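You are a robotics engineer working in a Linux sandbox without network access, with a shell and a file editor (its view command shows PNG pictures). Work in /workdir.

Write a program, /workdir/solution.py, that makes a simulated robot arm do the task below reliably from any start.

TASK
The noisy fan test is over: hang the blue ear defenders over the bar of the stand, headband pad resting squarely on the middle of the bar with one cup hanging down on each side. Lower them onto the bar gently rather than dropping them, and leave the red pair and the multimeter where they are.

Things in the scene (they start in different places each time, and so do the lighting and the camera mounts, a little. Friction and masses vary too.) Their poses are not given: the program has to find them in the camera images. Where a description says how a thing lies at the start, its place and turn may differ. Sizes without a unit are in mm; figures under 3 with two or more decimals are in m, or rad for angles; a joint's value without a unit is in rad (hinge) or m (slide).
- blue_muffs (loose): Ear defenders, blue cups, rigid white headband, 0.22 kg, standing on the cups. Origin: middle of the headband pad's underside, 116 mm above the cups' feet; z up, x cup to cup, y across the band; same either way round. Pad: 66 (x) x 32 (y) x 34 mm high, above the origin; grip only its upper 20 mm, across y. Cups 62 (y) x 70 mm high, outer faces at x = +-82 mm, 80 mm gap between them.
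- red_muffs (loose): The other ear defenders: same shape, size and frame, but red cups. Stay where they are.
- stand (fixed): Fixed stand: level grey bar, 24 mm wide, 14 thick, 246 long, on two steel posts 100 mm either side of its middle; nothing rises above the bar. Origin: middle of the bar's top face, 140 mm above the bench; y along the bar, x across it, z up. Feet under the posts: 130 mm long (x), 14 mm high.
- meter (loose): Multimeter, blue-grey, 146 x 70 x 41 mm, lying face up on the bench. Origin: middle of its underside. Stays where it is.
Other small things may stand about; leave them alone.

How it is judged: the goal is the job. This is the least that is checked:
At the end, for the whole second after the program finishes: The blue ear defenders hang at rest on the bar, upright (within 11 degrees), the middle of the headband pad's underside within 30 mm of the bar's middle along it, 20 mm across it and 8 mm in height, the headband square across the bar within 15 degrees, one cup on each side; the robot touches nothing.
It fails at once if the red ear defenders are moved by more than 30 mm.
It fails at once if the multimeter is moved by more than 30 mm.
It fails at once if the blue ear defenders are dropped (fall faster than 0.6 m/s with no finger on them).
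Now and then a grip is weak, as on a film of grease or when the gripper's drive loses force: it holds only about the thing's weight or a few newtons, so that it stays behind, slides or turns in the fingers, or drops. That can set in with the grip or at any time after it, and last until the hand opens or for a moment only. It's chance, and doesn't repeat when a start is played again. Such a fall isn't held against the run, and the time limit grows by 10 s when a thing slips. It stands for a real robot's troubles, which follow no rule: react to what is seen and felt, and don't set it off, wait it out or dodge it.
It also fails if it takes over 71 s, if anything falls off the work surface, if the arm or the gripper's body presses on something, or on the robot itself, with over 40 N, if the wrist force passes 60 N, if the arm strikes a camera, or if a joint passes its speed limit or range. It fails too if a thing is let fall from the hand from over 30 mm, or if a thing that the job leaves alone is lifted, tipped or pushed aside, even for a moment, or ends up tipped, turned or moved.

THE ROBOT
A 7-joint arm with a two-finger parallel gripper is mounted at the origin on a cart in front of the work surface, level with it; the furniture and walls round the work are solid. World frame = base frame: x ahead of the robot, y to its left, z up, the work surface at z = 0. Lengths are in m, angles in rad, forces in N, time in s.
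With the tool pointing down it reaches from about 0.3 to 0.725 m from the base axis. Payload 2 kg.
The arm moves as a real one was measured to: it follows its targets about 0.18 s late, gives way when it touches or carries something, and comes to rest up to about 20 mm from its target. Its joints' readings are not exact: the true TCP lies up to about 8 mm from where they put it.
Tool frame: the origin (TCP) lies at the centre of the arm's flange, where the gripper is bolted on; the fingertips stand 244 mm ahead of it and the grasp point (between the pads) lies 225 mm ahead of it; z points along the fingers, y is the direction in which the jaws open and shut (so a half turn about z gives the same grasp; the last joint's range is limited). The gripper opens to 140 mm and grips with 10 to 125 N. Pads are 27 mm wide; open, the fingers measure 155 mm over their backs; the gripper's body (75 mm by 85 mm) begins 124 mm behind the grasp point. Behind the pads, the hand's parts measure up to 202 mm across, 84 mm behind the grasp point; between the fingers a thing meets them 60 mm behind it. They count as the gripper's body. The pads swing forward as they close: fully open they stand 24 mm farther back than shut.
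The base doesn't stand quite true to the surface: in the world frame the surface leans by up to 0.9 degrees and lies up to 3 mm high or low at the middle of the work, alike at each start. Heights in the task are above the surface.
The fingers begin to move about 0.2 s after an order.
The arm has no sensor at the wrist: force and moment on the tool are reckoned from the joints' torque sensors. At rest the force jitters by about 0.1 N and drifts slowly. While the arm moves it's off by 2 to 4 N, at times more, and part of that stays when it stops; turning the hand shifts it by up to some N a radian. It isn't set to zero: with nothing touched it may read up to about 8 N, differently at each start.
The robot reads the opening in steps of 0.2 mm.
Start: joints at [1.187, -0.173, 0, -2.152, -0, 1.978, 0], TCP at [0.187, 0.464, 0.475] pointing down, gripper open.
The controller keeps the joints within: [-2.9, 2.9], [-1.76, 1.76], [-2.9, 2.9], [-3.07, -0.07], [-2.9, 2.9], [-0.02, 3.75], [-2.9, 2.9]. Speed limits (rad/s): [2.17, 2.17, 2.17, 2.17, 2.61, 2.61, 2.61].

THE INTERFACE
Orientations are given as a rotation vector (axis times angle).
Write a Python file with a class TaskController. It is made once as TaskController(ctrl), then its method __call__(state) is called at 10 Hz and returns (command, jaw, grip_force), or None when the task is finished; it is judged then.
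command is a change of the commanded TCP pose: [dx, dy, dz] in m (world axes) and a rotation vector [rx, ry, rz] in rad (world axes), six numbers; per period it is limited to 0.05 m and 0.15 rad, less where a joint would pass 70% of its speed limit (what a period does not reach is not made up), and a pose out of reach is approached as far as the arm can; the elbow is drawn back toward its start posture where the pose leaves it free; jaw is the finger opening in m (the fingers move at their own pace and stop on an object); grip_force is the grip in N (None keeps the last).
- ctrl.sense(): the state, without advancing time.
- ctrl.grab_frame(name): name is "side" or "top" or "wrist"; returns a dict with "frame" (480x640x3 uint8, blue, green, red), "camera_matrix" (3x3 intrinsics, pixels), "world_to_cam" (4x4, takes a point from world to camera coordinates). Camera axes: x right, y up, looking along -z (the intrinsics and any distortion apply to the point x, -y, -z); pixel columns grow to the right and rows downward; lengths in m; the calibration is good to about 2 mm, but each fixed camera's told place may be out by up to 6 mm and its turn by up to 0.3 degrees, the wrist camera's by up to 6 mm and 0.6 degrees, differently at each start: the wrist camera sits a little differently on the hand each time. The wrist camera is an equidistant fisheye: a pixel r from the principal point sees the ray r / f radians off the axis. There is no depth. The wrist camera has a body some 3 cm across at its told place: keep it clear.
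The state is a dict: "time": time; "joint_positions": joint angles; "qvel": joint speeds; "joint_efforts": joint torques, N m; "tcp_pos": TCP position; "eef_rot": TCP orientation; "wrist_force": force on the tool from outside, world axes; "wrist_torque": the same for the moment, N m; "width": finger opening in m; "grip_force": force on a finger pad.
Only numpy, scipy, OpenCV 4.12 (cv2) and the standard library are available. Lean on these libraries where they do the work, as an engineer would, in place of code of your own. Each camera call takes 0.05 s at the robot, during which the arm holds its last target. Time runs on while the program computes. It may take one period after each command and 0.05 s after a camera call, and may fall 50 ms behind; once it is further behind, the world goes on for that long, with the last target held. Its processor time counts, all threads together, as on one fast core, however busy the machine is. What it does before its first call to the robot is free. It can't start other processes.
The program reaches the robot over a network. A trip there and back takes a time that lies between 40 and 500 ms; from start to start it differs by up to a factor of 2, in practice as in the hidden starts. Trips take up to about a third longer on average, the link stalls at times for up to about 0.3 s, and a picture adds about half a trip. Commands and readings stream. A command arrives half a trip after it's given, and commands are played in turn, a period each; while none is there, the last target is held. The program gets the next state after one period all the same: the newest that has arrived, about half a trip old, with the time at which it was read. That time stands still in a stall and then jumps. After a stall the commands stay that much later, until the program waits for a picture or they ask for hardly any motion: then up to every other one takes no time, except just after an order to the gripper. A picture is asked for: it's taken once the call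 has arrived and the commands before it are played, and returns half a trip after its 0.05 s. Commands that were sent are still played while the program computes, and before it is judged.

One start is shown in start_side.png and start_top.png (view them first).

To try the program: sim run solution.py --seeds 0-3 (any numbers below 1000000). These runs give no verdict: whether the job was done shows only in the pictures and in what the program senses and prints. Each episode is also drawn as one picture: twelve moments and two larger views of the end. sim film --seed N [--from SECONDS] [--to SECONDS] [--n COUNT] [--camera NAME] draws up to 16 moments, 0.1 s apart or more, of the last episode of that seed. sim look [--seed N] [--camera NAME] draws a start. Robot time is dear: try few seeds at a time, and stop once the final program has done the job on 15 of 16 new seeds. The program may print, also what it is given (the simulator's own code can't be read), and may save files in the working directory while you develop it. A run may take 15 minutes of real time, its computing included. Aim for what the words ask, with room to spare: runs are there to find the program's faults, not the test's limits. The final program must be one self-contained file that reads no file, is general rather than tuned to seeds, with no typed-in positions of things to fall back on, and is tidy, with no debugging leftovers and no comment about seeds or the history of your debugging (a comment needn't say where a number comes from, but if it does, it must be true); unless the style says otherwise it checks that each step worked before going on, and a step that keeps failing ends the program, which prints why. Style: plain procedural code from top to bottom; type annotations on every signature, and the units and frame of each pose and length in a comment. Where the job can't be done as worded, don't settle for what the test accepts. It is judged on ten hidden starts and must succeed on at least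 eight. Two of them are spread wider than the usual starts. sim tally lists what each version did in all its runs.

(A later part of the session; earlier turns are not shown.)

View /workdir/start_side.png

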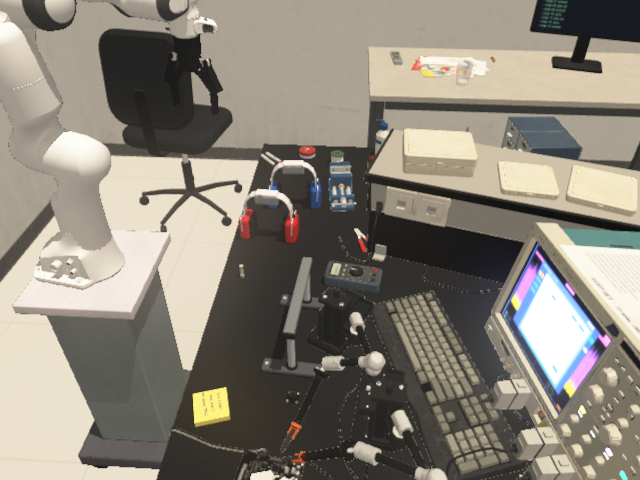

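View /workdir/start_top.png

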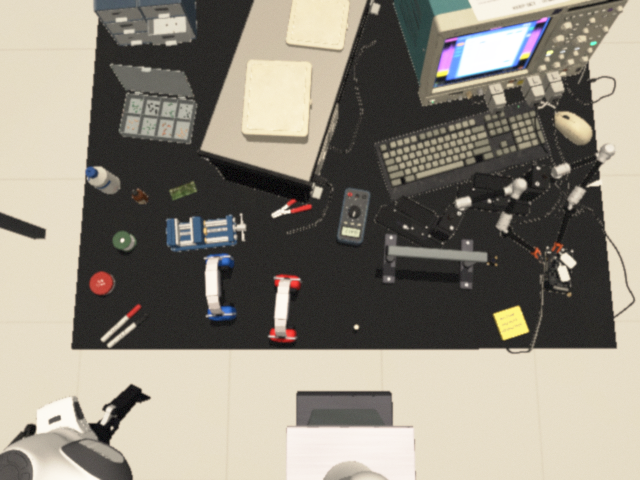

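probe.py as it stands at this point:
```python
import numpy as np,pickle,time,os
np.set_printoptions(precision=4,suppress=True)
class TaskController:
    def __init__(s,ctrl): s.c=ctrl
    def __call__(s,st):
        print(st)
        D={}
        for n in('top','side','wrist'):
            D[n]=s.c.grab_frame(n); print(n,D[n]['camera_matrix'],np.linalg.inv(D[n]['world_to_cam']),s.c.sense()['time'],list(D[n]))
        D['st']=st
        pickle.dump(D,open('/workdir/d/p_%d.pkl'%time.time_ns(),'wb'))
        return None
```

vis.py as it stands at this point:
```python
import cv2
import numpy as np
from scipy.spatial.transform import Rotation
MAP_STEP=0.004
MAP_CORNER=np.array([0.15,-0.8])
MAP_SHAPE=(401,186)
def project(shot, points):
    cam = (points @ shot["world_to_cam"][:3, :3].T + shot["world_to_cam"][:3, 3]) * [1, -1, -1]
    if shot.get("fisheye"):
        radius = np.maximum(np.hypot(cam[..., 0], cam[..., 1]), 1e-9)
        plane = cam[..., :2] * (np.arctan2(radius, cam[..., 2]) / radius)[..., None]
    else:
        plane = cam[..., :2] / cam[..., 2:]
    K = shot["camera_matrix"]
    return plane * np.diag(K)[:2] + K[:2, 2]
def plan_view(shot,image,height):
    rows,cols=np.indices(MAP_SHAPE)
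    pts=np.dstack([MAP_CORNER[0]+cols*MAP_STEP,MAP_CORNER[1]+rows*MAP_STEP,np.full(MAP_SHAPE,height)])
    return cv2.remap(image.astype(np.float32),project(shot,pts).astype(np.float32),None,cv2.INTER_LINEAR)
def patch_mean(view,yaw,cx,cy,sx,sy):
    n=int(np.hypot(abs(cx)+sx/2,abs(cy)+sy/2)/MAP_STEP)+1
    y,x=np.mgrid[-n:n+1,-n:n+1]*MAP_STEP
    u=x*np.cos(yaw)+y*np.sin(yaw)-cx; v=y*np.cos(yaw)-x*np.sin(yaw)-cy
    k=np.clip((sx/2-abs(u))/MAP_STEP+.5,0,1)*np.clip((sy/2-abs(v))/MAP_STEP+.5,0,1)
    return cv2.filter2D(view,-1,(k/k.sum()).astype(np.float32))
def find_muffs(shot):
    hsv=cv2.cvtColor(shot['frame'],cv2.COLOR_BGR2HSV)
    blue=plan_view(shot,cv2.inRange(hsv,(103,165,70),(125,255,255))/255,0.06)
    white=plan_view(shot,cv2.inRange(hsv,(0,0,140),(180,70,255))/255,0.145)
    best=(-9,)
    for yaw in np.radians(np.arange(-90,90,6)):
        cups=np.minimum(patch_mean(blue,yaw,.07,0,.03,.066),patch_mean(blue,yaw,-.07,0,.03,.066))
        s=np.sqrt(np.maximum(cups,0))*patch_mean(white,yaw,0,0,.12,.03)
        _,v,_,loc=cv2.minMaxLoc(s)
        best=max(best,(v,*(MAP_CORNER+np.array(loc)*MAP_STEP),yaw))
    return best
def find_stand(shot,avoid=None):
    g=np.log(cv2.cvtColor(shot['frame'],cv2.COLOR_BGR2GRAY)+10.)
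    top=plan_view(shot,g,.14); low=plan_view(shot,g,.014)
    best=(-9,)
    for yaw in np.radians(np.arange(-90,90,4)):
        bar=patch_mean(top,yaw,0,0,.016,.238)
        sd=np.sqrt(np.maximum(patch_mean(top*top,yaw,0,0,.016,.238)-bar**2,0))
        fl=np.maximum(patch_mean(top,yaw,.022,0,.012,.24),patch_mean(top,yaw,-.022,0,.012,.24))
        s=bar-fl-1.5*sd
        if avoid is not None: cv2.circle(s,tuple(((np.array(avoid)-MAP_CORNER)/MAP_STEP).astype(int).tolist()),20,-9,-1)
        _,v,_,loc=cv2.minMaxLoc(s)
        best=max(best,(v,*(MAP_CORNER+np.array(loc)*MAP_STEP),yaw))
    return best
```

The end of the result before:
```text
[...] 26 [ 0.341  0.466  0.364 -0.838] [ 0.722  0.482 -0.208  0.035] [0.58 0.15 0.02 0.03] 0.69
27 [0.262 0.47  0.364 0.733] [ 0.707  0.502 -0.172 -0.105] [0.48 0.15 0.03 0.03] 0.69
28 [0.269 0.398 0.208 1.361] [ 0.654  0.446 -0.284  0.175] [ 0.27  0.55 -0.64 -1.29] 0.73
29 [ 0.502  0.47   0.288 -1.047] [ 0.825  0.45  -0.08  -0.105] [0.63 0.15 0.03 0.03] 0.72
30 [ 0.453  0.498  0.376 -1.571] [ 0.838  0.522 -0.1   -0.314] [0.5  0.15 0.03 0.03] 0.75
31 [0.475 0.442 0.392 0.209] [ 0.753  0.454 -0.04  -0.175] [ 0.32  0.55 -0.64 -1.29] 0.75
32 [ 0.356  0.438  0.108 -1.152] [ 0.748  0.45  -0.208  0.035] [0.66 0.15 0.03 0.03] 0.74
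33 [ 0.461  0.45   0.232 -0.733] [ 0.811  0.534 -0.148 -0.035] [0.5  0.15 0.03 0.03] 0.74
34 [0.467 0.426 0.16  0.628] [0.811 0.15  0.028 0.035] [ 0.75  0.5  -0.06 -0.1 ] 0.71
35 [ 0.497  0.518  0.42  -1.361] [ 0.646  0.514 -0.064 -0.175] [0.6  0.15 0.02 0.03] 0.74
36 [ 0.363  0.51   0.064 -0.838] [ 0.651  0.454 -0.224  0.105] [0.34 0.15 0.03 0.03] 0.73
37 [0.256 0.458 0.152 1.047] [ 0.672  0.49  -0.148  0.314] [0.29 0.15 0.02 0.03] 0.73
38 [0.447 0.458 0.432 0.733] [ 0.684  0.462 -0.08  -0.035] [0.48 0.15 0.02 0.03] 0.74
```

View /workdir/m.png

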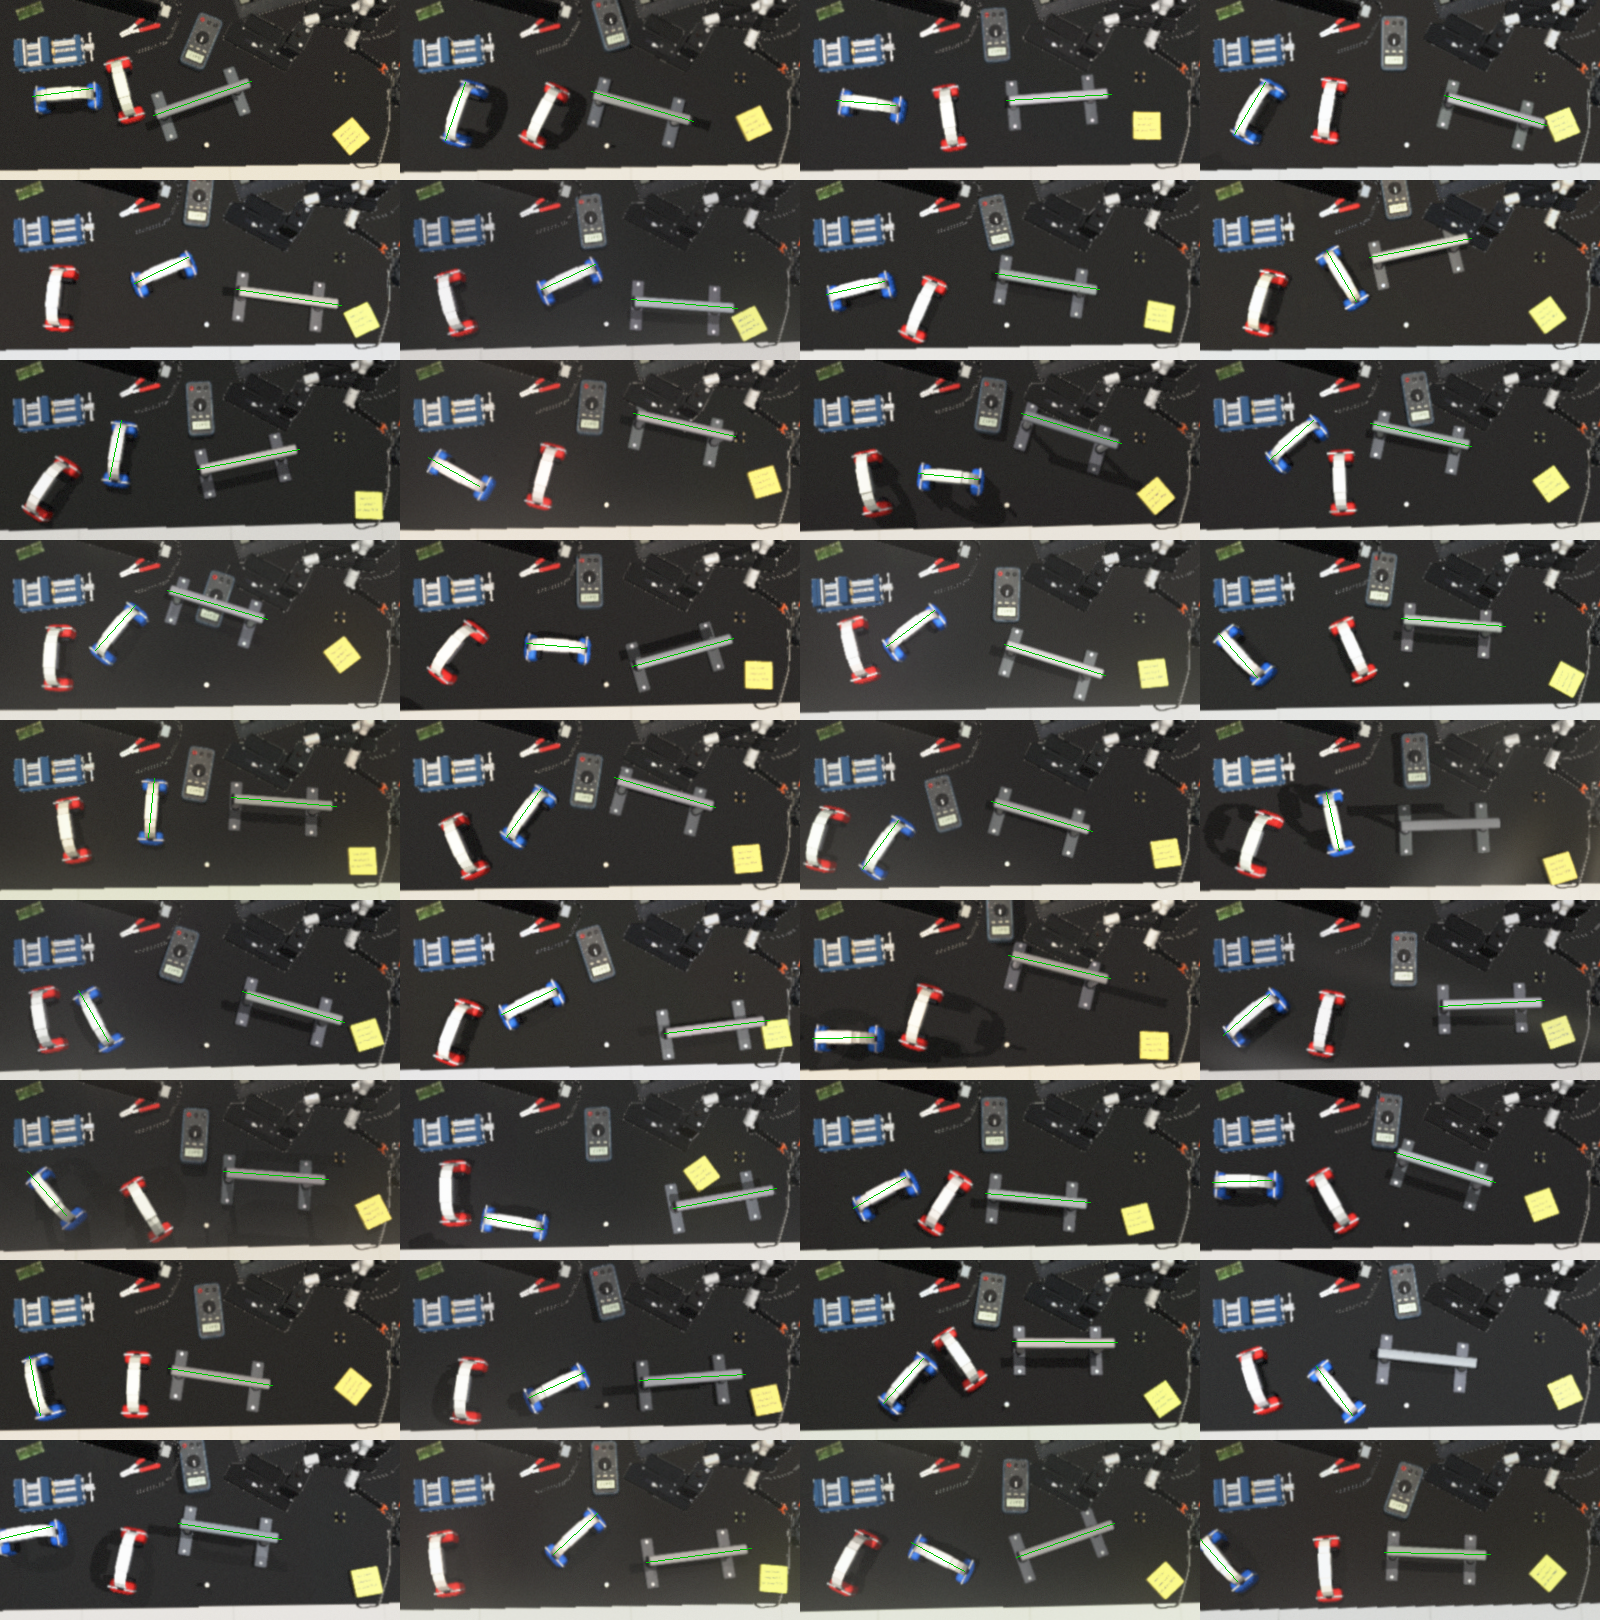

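```bash
cd /workdir; sed -i 's/MAP_CORNER=np.array(\[0.15,-0.8\])/MAP_CORNER=np.array([0.25,-0.65])/; s/MAP_SHAPE=(401,186)/MAP_SHAPE=(326,140)/' vis.py
cat vis.py > probe.py; cat >> probe.py <<'E'
import pickle,time
np.set_printoptions(precision=4,suppress=True)
def down(y): return Rotation.from_euler('z',y)*Rotation.from_euler('x',np.pi)
class TaskController:
    def __init__(s,ctrl):
        s.c=ctrl;s.g=s.run();s.L=[];s.F=[];s.jaw=.14
    def __call__(s,st):
        s.st=st
        r=next(s.g,None); s.L.append(dict(st,cmd=s.p.copy(),rot=s.r.as_rotvec(),jaw=s.jaw))
        if r is None: pickle.dump((s.L,s.F),open('/workdir/d/q_%d.pkl'%time.time_ns(),'wb'))
        return r
    def shot(s,n):
        f=s.c.grab_frame(n);f['fisheye']=n=='wrist';f['st']=s.c.sense();f['name']=n;s.F.append(f);return f
    def move(s,p,y,T):
        p0=s.p.copy();r0=s.r;rv=(down(y)*r0.inv()).as_rotvec();n=int(T*10)
        for i in range(1,n+1):
            u=i/n;u=u**3*(10-15*u+6*u*u);q=p0+(np.array(p)-p0)*u;r=Rotation.from_rotvec(rv*u)*r0
            d=np.r_[q-s.p,(r*s.r.inv()).as_rotvec()];s.p=q;s.r=r
            yield d,s.jaw,40
        yield from s.wait(10)
        print(s.st['time'],s.p,s.st['tcp_pos']-s.p,(Rotation.from_rotvec(s.st['eef_rot'])*s.r.inv()).as_rotvec(),s.st['wrist_force'],s.st['width'])
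    def wait(s,n):
        for i in range(n): yield np.zeros(6),s.jaw,40
    def run(s):
        s.p=s.st['tcp_pos'].copy();s.r=Rotation.from_rotvec(s.st['eef_rot'])
        t=s.shot('top');m=find_muffs(t);b=find_stand(t);print(m,b)
        s.shot('wrist')
        for j in (.08,.032):
            s.jaw=j;yield from s.wait(14);s.shot('wrist')
        s.jaw=.08
        yield from s.move([m[1],m[2],.50],m[3],3);s.shot('wrist')
        yield from s.move([m[1],m[2],.43],m[3],1);s.shot('wrist');s.shot('side')
        yield from s.move([m[1]+.004,m[2],.43],m[3],.3)
        yield from s.move([m[1]+.004,m[2]+.004,.43],m[3],.3)
        yield from s.move([m[1]+.004,m[2]+.004,.434],m[3],.3)
        yield from s.move([m[1],m[2],.55],m[3],1)
        yield from s.move([b[1],b[2],.55],b[3],2.5);s.shot('wrist')
        yield from s.move([b[1],b[2],.45],b[3],1.5);s.shot('wrist');s.shot('side');s.shot('top')
E
sim run probe.py --seeds 2
python3 -c "
import pickle,glob,cv2,numpy as np
L,F=pickle.load(open(sorted(glob.glob('d/q_*'))[-1],'rb'))
I=[f['frame'] for f in F[1:10]]
cv2.imwrite('m.png',np.vstack([np.hstack(I[i:i+3]) for i in (0,3,6)]))
cv2.imwrite('m2.png',cv2.resize(I[4],None,fx=2.5,fy=2.5))"
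```

View /workdir/m.png

View /workdir/m2.png

```text
seed 2: ran (32.04 s, 0.74 s of it while the program computed)
  peaks (forces smoothed over 0.04 s; joint_speed as a share of its limit): {'wrist_N': 1.35, 'joint_speed': 0.21}
  printed:
    (0.48418083786964417, np.float64(0.486), np.float64(0.33799999999999997), np.float64(-0.3141592653589793)) (0.7301195859909058, np.float64(0.486), np.float64(-0.09799999999999998), np.float64(-0.3141592653589793))
    10.575 [0.486 0.338 0.5  ] [-0.004  -0.0031 -0.0044] [-0.006  -0.0145  0.024 ] [-2.6991 -2.5099 -5.104 ] 0.07995
    13.4 [0.486 0.338 0.43 ] [ 0.0008  0.0005 -0.0022] [-0.0195  0.0069  0.0231] [-2.3631 -2.6345 -2.1998] 0.07995
    16.4417 [0.49  0.338 0.43 ] [-0.0018 -0.0012 -0.0022] [-0.0158  0.0079  0.0189] [-1.9285 -1.8956 -3.0765] 0.07995
    17.8083 [0.49  0.342 0.43 ] [-0.0037 -0.0022 -0.0022] [-0.0132  0.0086  0.022 ] [-1.3685 -2.8161 -3.8565] 0.07995
    18.9667 [0.49  0.342 0.434] [-0.0032 -0.0021 -0.0052] [-0.011   0.0075  0.0218] [-1.6797 -1.6696 -3.8567] 0.07995
    21.1083 [0.486 0.338 0.55 ] [-0.0018 -0.0009 -0.004 ] [ 0.0021 -0.0071  0.0201] [-2.0477 -1.4143 -5.0254] 0.07995
    24.5667 [ 0.486 -0.098  0.55 ] [-0.0023  0.0025 -0.0004] [ 0.0038  0.0111 -0.0161] [-1.0036 -0.6667 -2.3689] 0.07995
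    27.9583 [ 0.486 -0.098  0.45 ] [-0.001   0.0021  0.0009] [-0.0144  0.0152 -0.0124] [-2.5323 -2.6614 -2.2237] 0.07995
seed 2 drawn, picture: /workdir/pics/film_3_2.png
1 run
```

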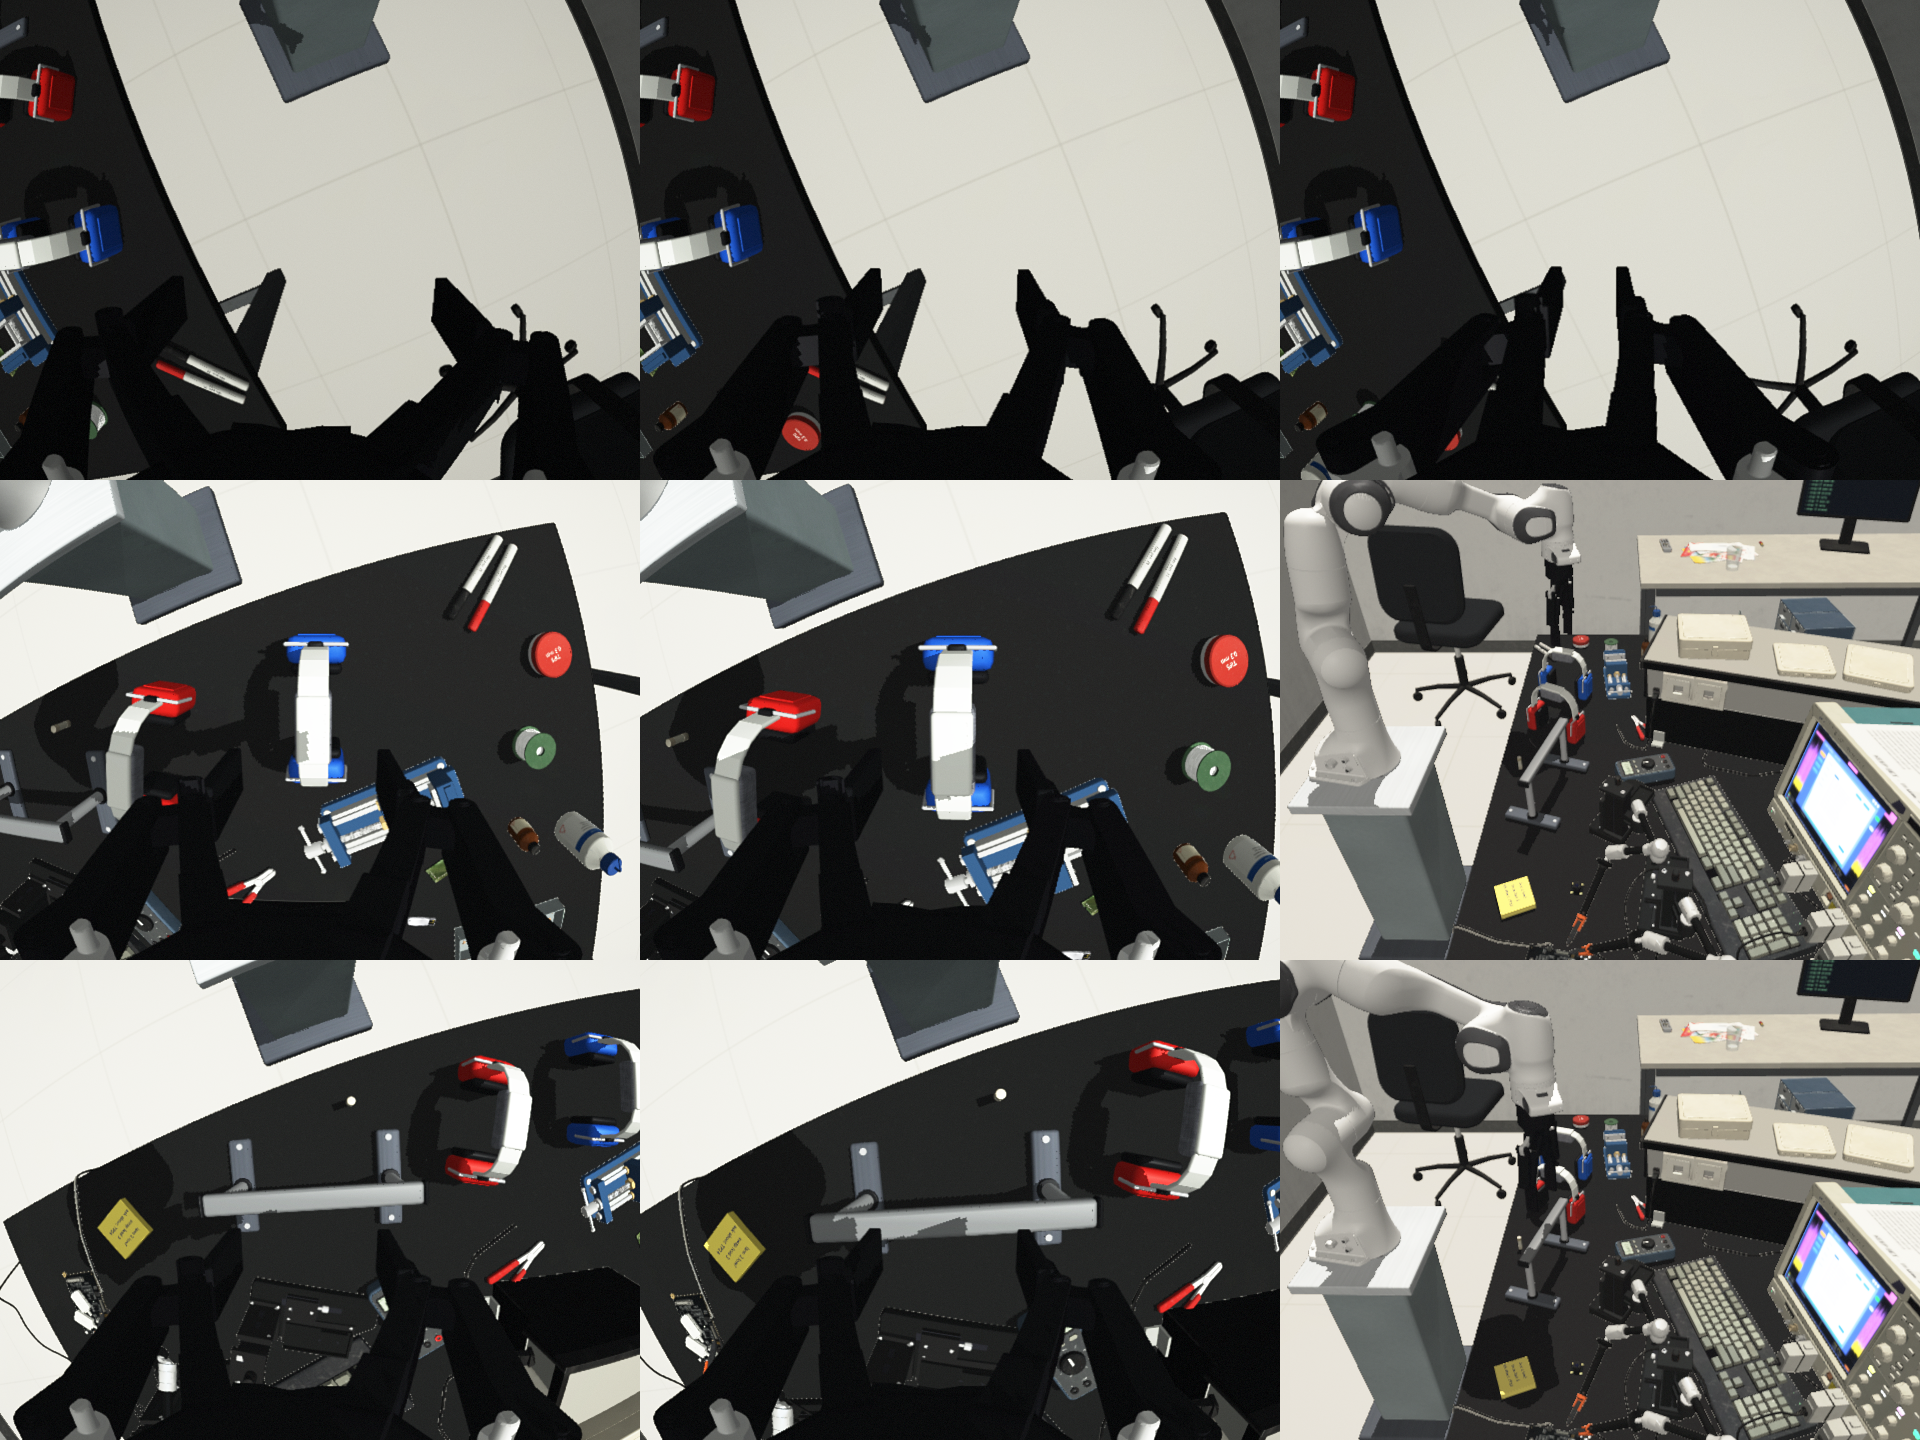

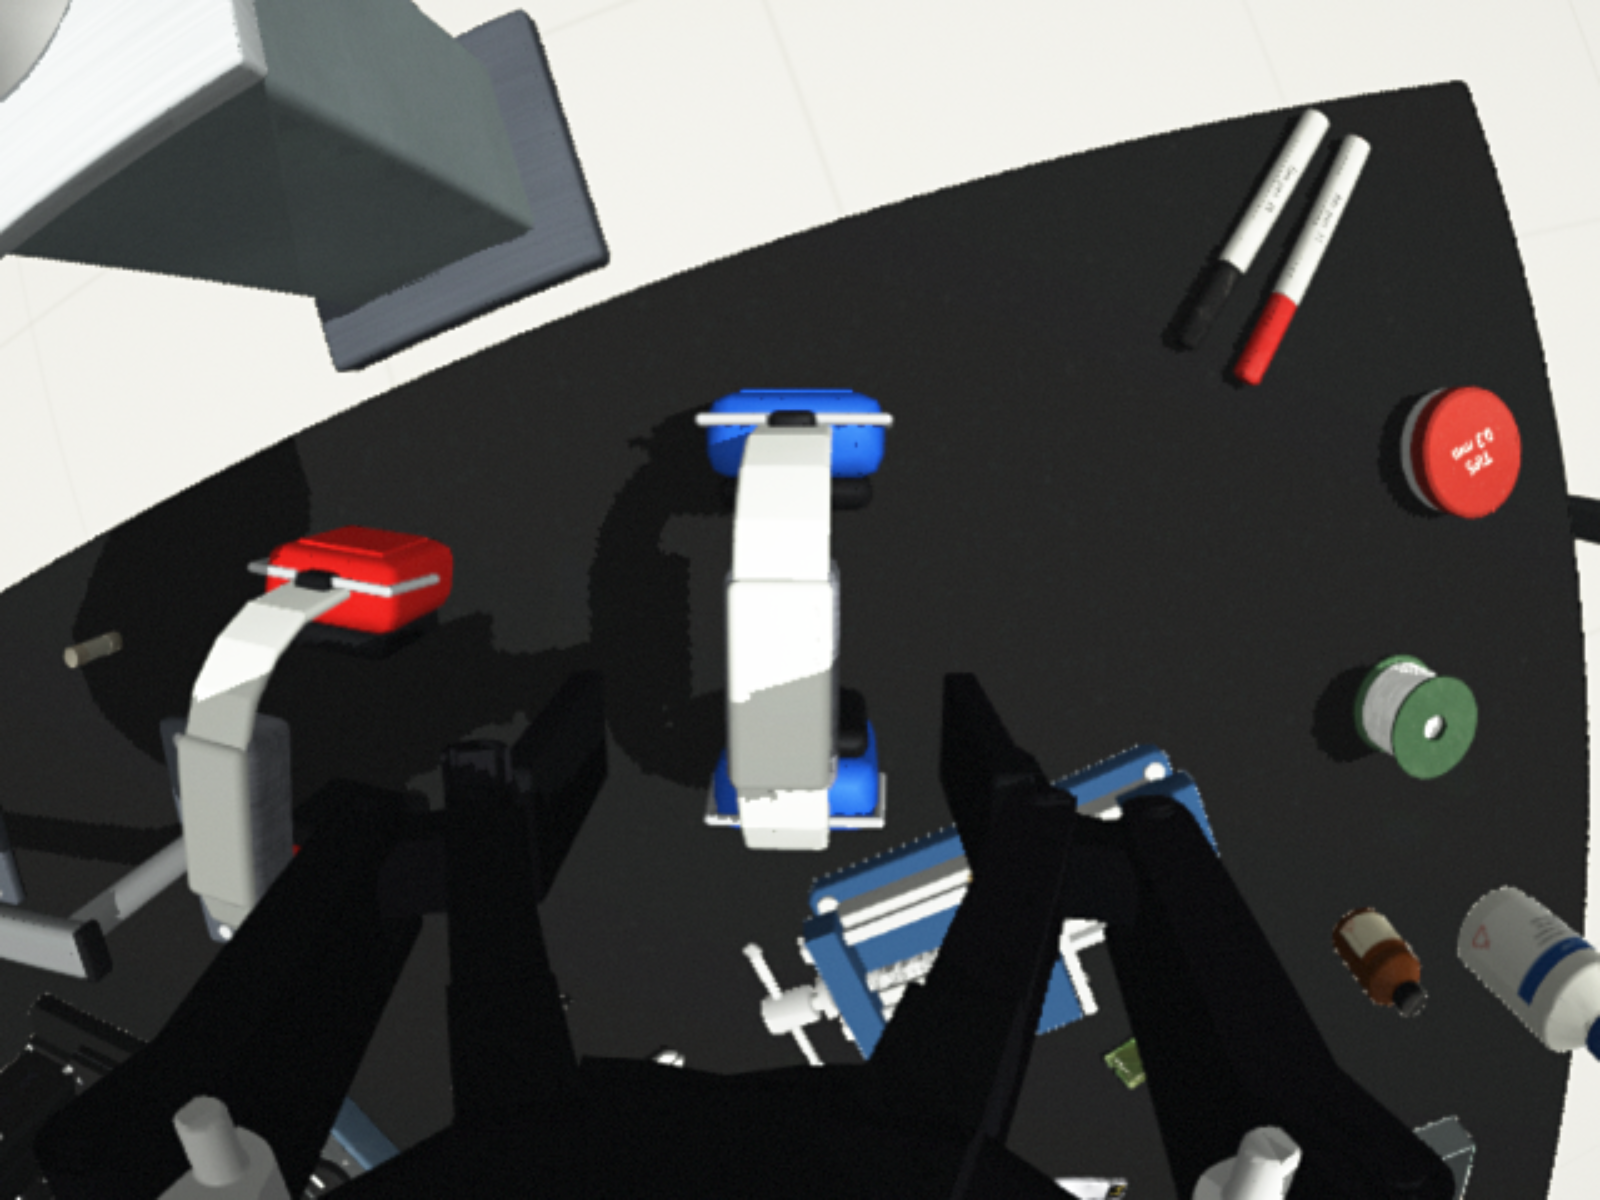

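```bash
cd /workdir; cat > b.py <<'E'
from vis import *
import pickle,glob
np.set_printoptions(precision=4,suppress=True,linewidth=150)
L,F=pickle.load(open(sorted(glob.glob('d/q_*'))[0],'rb'))
def crop(i,x,y,w,h,k,g=1):
    im=F[i]['frame'][y:y+h,x:x+w]; im=(255*(im/255)**g).astype('u1')
    im=cv2.resize(im,None,fx=k,fy=k,interpolation=cv2.INTER_CUBIC)
    for u in range(0,w,10): cv2.putText(im,str(x+u),(u*k+k//2,12),0,.35,(0,255,0));im[:6,u*k+k//2]=(0,255,0)
    for u in range(0,h,10): cv2.putText(im,str(y+u),(8,u*k+k//2+3),0,.35,(0,255,0));im[u*k+k//2,:6]=(0,255,0)
    return im
cv2.imwrite('m.png',np.hstack([crop(5,270,145,100,200,5,.8),crop(8,470,50,140,200,5,.7),crop(1,410,250,80,200,5,.5),crop(1,120,250,80,200,5,.4)]))
for l in L[28:110]: print(round(l['time'],2),l['cmd'],(l['tcp_pos']-l['cmd'])*1e3,l['wrist_force'],l['width'],abs(l['qvel']).max().round(3))
print([(l['time'],l['width']) for l in L[:28]])
E
python3 b.py
```

View /workdir/m.png

```text
5.76 [0.1873 0.4636 0.4735] [-0.0973  0.0412 -0.0175] [ 0.1486 -0.2564 -2.8693] 0.03198 0.004
6.66 [0.188  0.4633 0.4736] [-0.7902  0.3315 -0.0794] [ 0.1261 -0.4436 -2.7567] 0.03198 0.004
6.78 [0.1898 0.4625 0.4738] [-2.5452  1.0703 -0.2304] [ 0.0369 -0.3392 -2.9248] 0.03198 0.005
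6.88 [0.1929 0.4612 0.474 ] [-5.7393  2.4152 -0.5144] [ 0.1032 -0.5125 -2.8365] 0.03198 0.005
6.92 [0.1978 0.4591 0.4745] [-10.5981   4.455   -0.9446] [ 0.2624 -0.2169 -2.7896] 0.03198 0.004
7.03 [0.2045 0.4563 0.4751] [-17.2995   7.2723  -1.5372] [ 0.0919 -0.3195 -2.9714] 0.03198 0.005
7.18 [0.2131 0.4527 0.4758] [-25.91    10.8938  -2.3034] [-0.0059 -0.3601 -2.762 ] 0.03198 0.001
7.27 [0.2236 0.4483 0.4768] [-36.4082  15.307   -3.2311] [ 0.1284 -0.3238 -2.8588] 0.03198 0.003
7.38 [0.2359 0.4431 0.4779] [-48.7204  20.4811  -4.3275] [ 0.2647 -0.3954 -2.8094] 0.048165 0.003
7.48 [0.2499 0.4372 0.4791] [-62.66    26.3377  -5.5613] [-0.1284 -0.1991 -2.8645] 0.073125 0.003
7.56 [0.2654 0.4307 0.4805] [-77.6332  32.641   -6.9304] [-0.7092 -0.4177 -2.7294] 0.07995 0.027
7.67 [0.2821 0.4237 0.4819] [-91.9202  38.6787  -8.4108] [-0.9975 -0.1783 -3.4113] 0.07995 0.056
7.76 [0.2997 0.4163 0.4835] [-105.973    44.6037   -9.9717] [-1.1788 -0.6682 -3.4816] 0.07995 0.063
7.86 [0.318  0.4086 0.4851] [-119.4944   50.26    -11.6013] [-1.6636 -0.3106 -3.7739] 0.07995 0.161
7.97 [0.3366 0.4008 0.4868] [-130.3003   54.6291  -13.2557] [-1.275  -1.0728 -3.2724] 0.07995 0.237
8.07 [0.3552 0.393  0.4884] [-140.6878   58.6438  -14.9138] [-1.0859  0.6157 -2.4367] 0.07995 0.284
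8.18 [0.3735 0.3853 0.49  ] [-146.0722   59.9801  -16.567 ] [-1.8156 -0.6406 -3.2411] 0.07995 0.345
8.28 [0.3912 0.3779 0.4916] [-152.0354   61.2941  -18.0479] [-2.0971 -0.9232 -3.4798] 0.07995 0.389
8.37 [0.4078 0.3709 0.4931] [-155.9215   61.506   -18.6905] [-1.8961 -0.6881 -3.7099] 0.07995 0.431
8.42 [0.4233 0.3644 0.4944] [-163.9601   64.0644  -19.1978] [-0.0215 -1.4279 -4.2794] 0.07995 0.455
8.57 [0.4373 0.3585 0.4957] [-152.4978   57.2571  -16.9557] [-2.0698 -2.0633 -4.8695] 0.07995 0.51
8.66 [0.4496 0.3533 0.4968] [-150.37     55.8022  -16.4354] [-1.4591 -1.8734 -3.3874] 0.07995 0.528
8.75 [0.4601 0.3489 0.4977] [-144.445    52.892   -15.8847] [-1.1291 -2.2447 -4.9208] 0.07995 0.543
8.88 [0.4687 0.3453 0.4985] [-130.1942   46.5938  -14.8347] [-0.2791 -0.8003 -3.1799] 0.07995 0.559
8.97 [0.4754 0.3425 0.4991] [-118.6398   41.5952  -13.9903] [-0.6035 -0.825  -4.2343] 0.07995 0.555
9.07 [0.4803 0.3404 0.4995] [-107.1401   36.6643  -13.0751] [-2.4626 -0.8479 -3.797 ] 0.07995 0.545
9.18 [0.4834 0.3391 0.4998] [-90.4057  29.5638 -11.6812] [-2.5764 -3.0262 -3.8587] 0.07995 0.519
9.28 [0.4852 0.3383 0.4999] [-77.4793  24.1313 -10.5819] [-1.5177 -2.2647 -4.3361] 0.07995 0.494
9.38 [0.4859 0.338  0.5   ] [-62.2194  17.8363  -9.2943] [-3.7423 -0.983  -3.1346] 0.07995 0.448
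9.47 [0.486 0.338 0.5  ] [-50.18    12.9753  -8.313 ] [-2.8676 -2.2826 -3.0561] 0.07995 0.403
9.57 [0.486 0.338 0.5  ] [-38.5195   8.4109  -7.3948] [-4.1859 -2.5859 -2.7316] 0.07995 0.35
9.62 [0.486 0.338 0.5  ] [-34.1871   6.7624  -7.0647] [-3.5836 -1.5401 -2.4029] 0.07995 0.332
9.78 [0.486 0.338 0.5  ] [-20.5868   1.8454  -6.0411] [-3.1076 -1.326  -2.9223] 0.07995 0.238
9.84 [0.486 0.338 0.5  ] [-16.2287   0.3736  -5.7167] [-3.3679 -1.1215 -3.2482] 0.07995 0.202
9.93 [0.486 0.338 0.5  ] [-11.8059  -1.1006  -5.3981] [-3.5546 -1.8814 -4.8876] 0.07995 0.152
10.05 [0.486 0.338 0.5  ] [-7.2039 -2.6024 -5.0518] [-3.0344 -1.7162 -3.9934] 0.07995 0.08
10.14 [0.486 0.338 0.5  ] [-5.2504 -3.2142 -4.8922] [-2.8035 -1.773  -4.9512] 0.07995 0.046
10.28 [0.486 0.338 0.5  ] [-3.9616 -3.5072 -4.6792] [-2.9325 -1.9134 -4.8598] 0.07995 0.044
10.38 [0.486 0.338 0.5  ] [-3.8416 -3.3814 -4.5501] [-2.9407 -1.8334 -4.8482] 0.07995 0.055
10.47 [0.486 0.338 0.5  ] [-3.9331 -3.1932 -4.4616] [-2.8882 -2.3713 -5.3057] 0.07995 0.056
10.57 [0.486  0.338  0.4994] [-3.9994 -3.0503 -3.8213] [-2.6991 -2.5099 -5.104 ] 0.07995 0.054
11.51 [0.486  0.338  0.4959] [-3.9297 -2.9538 -0.4709] [-2.3822 -2.9583 -4.6379] 0.07995 0.003
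11.68 [0.486  0.338  0.4886] [-3.9568 -2.9143  6.8976] [-2.2902 -3.0933 -4.889 ] 0.07995 0.002
11.78 [0.486  0.338  0.4778] [-3.9712 -2.8938 17.6988] [-2.1319 -2.9789 -4.7168] 0.07995 0.003
11.88 [0.486 0.338 0.465] [-3.9764 -2.8855 30.4785] [-2.1079 -2.9354 -4.6373] 0.07995 0.004
11.97 [0.486  0.338  0.4522] [-3.9647 -2.9017 43.2655] [-2.0402 -3.0162 -4.634 ] 0.07995 0.003
12.04 [0.486  0.338  0.4414] [-3.9714 -2.8883 54.0696] [-2.2686 -3.1714 -4.7553] 0.07995 0.003
12.1 [0.486  0.338  0.4341] [-3.9695 -2.8909 61.4281] [-2.0793 -3.0065 -4.6623] 0.07995 0.007
12.25 [0.486  0.338  0.4306] [-3.9363 -2.8078 64.6131] [-2.0729 -2.8949 -4.4175] 0.07995 0.032
12.37 [0.486 0.338 0.43 ] [-3.4985 -2.5147 63.2855] [-1.6247 -2.6528 -3.3317] 0.07995 0.051
12.47 [0.486 0.338 0.43 ] [-2.6157 -1.9249 59.2918] [-1.7611 -2.6558 -2.8588] 0.07995 0.077
12.57 [0.486 0.338 0.43 ] [-1.6548 -1.2481 53.5604] [-1.7057 -2.8565 -2.6086] 0.07995 0.144
12.66 [0.486 0.338 0.43 ] [-0.66   -0.5367 44.3713] [-2.0323 -3.2895 -1.8778] 0.07995 0.263
12.74 [0.486 0.338 0.43 ] [ 0.0492 -0.0203 33.6723] [-1.9614 -2.2821 -2.2939] 0.07995 0.298
12.88 [0.486 0.338 0.43 ] [ 0.7567  0.4911 14.9803] [-2.8153 -1.933  -2.7494] 0.07995 0.246
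12.97 [0.486 0.338 0.43 ] [0.9232 0.5995 5.6379] [-2.724  -1.9281 -3.3228] 0.07995 0.167
13.06 [0.486 0.338 0.43 ] [0.9007 0.5883 0.3088] [-1.6703 -1.8798 -3.9143] 0.07995 0.089
13.18 [0.486 0.338 0.43 ] [ 0.7064  0.4389 -2.2022] [-2.3538 -2.4899 -2.7063] 0.07995 0.031
13.28 [0.486 0.338 0.43 ] [ 0.7689  0.4675 -2.1874] [-2.2587 -2.4048 -2.5713] 0.07995 0.026
13.3 [0.486 0.338 0.43 ] [ 0.7773  0.4643 -2.1842] [-2.4867 -2.3754 -2.1515] 0.07995 0.025
13.4 [0.4868 0.338  0.43  ] [-0.0227  0.476  -2.1698] [-2.3631 -2.6345 -2.1998] 0.07995 0.024
15.3 [0.4892 0.338  0.43  ] [-2.3568  0.5602 -2.265 ] [-1.8273 -2.3716 -2.9893] 0.07995 0.005
15.4 [0.49  0.338 0.43 ] [-3.1975  0.5608 -2.2653] [-1.9149 -2.3893 -2.8436] 0.07995 0.002
15.49 [0.49  0.338 0.43 ] [-3.1938  0.5563 -2.2706] [-1.8722 -2.4512 -2.7801] 0.07995 0.003
15.6 [0.49  0.338 0.43 ] [-3.1925  0.5579 -2.2667] [-2.036  -2.4548 -2.9832] 0.07995 0.005
15.68 [0.49  0.338 0.43 ] [-3.1931  0.5617 -2.2714] [-1.7816 -2.449  -2.9363] 0.07995 0.002
15.78 [0.49  0.338 0.43 ] [-3.1989  0.5629 -2.2705] [-1.8361 -2.3904 -2.8792] 0.07995 0.005
15.88 [0.49  0.338 0.43 ] [-3.1768  0.5431 -2.2611] [-2.1162 -2.3404 -2.8957] 0.07995 0.008
15.99 [0.49  0.338 0.43 ] [-2.933   0.2595 -2.2414] [-2.1814 -2.2244 -2.4699] 0.07995 0.023
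16.11 [0.49  0.338 0.43 ] [-2.3374 -0.4839 -2.202 ] [-2.6605 -1.9949 -2.4595] 0.07995 0.026
16.19 [0.49  0.338 0.43 ] [-1.9523 -0.9953 -2.1817] [-2.0504 -1.6968 -2.5497] 0.07995 0.02
16.31 [0.49  0.338 0.43 ] [-1.7356 -1.291  -2.1832] [-2.0985 -2.001  -2.7418] 0.07995 0.02
16.41 [0.49  0.338 0.43 ] [-1.7608 -1.2476 -2.194 ] [-2.0691 -2.0306 -2.919 ] 0.07995 0.015
16.44 [0.49   0.3388 0.43  ] [-1.7853 -2.0494 -2.1918] [-1.9285 -1.8956 -3.0765] 0.07995 0.014
16.52 [0.49   0.3412 0.43  ] [-1.8533 -4.2698 -2.1954] [-1.8168 -2.0763 -2.9108] 0.07995 0.011
16.71 [0.49  0.342 0.43 ] [-1.9103 -5.0208 -2.2171] [-1.7894 -2.0435 -2.8791] 0.07995 0.015
16.79 [0.49  0.342 0.43 ] [-1.896  -5.0388 -2.2146] [-1.7277 -2.1818 -3.0045] 0.07995 0.016
16.79 [0.49  0.342 0.43 ] [-1.896  -5.0388 -2.2146] [-1.7277 -2.1818 -3.0045] 0.07995 0.016
16.97 [0.49  0.342 0.43 ] [-1.8737 -5.0664 -2.2268] [-1.8024 -2.3058 -2.9563] 0.07995 0.015
17.09 [0.49  0.342 0.43 ] [-1.8659 -5.0724 -2.2303] [-1.8894 -2.3017 -3.0421] 0.07995 0.012
17.21 [0.49  0.342 0.43 ] [-1.8904 -5.0267 -2.2438] [-1.9122 -2.2163 -3.1496] 0.07995 0.016
17.28 [0.49  0.342 0.43 ] [-1.9865 -4.8713 -2.2276] [-1.8416 -2.4747 -3.2038] 0.07995 0.012
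[(0.0, 0.14001), (2.1917, 0.14001), (2.3, 0.14001), (2.3583, 0.14001), (2.5083, 0.14001), (2.5917, 0.14001), (2.7083, 0.14001), (2.8083, 0.14001), (2.9083, 0.121875), (3.0083, 0.096915), (3.1083, 0.080145), (3.2083, 0.07995), (3.3083, 0.07995), (3.4167, 0.07995), (3.475, 0.07995), (4.4583, 0.07995), (4.5583, 0.07995), (4.6583, 0.07995), (4.75, 0.07995), (4.8667, 0.07995), (4.9333, 0.07995), (5.025, 0.07995), (5.0833, 0.07585499999999999), (5.25, 0.03471), (5.3417, 0.03198), (5.4583, 0.03198), (5.5667, 0.03198), (5.6667, 0.03198)]
```

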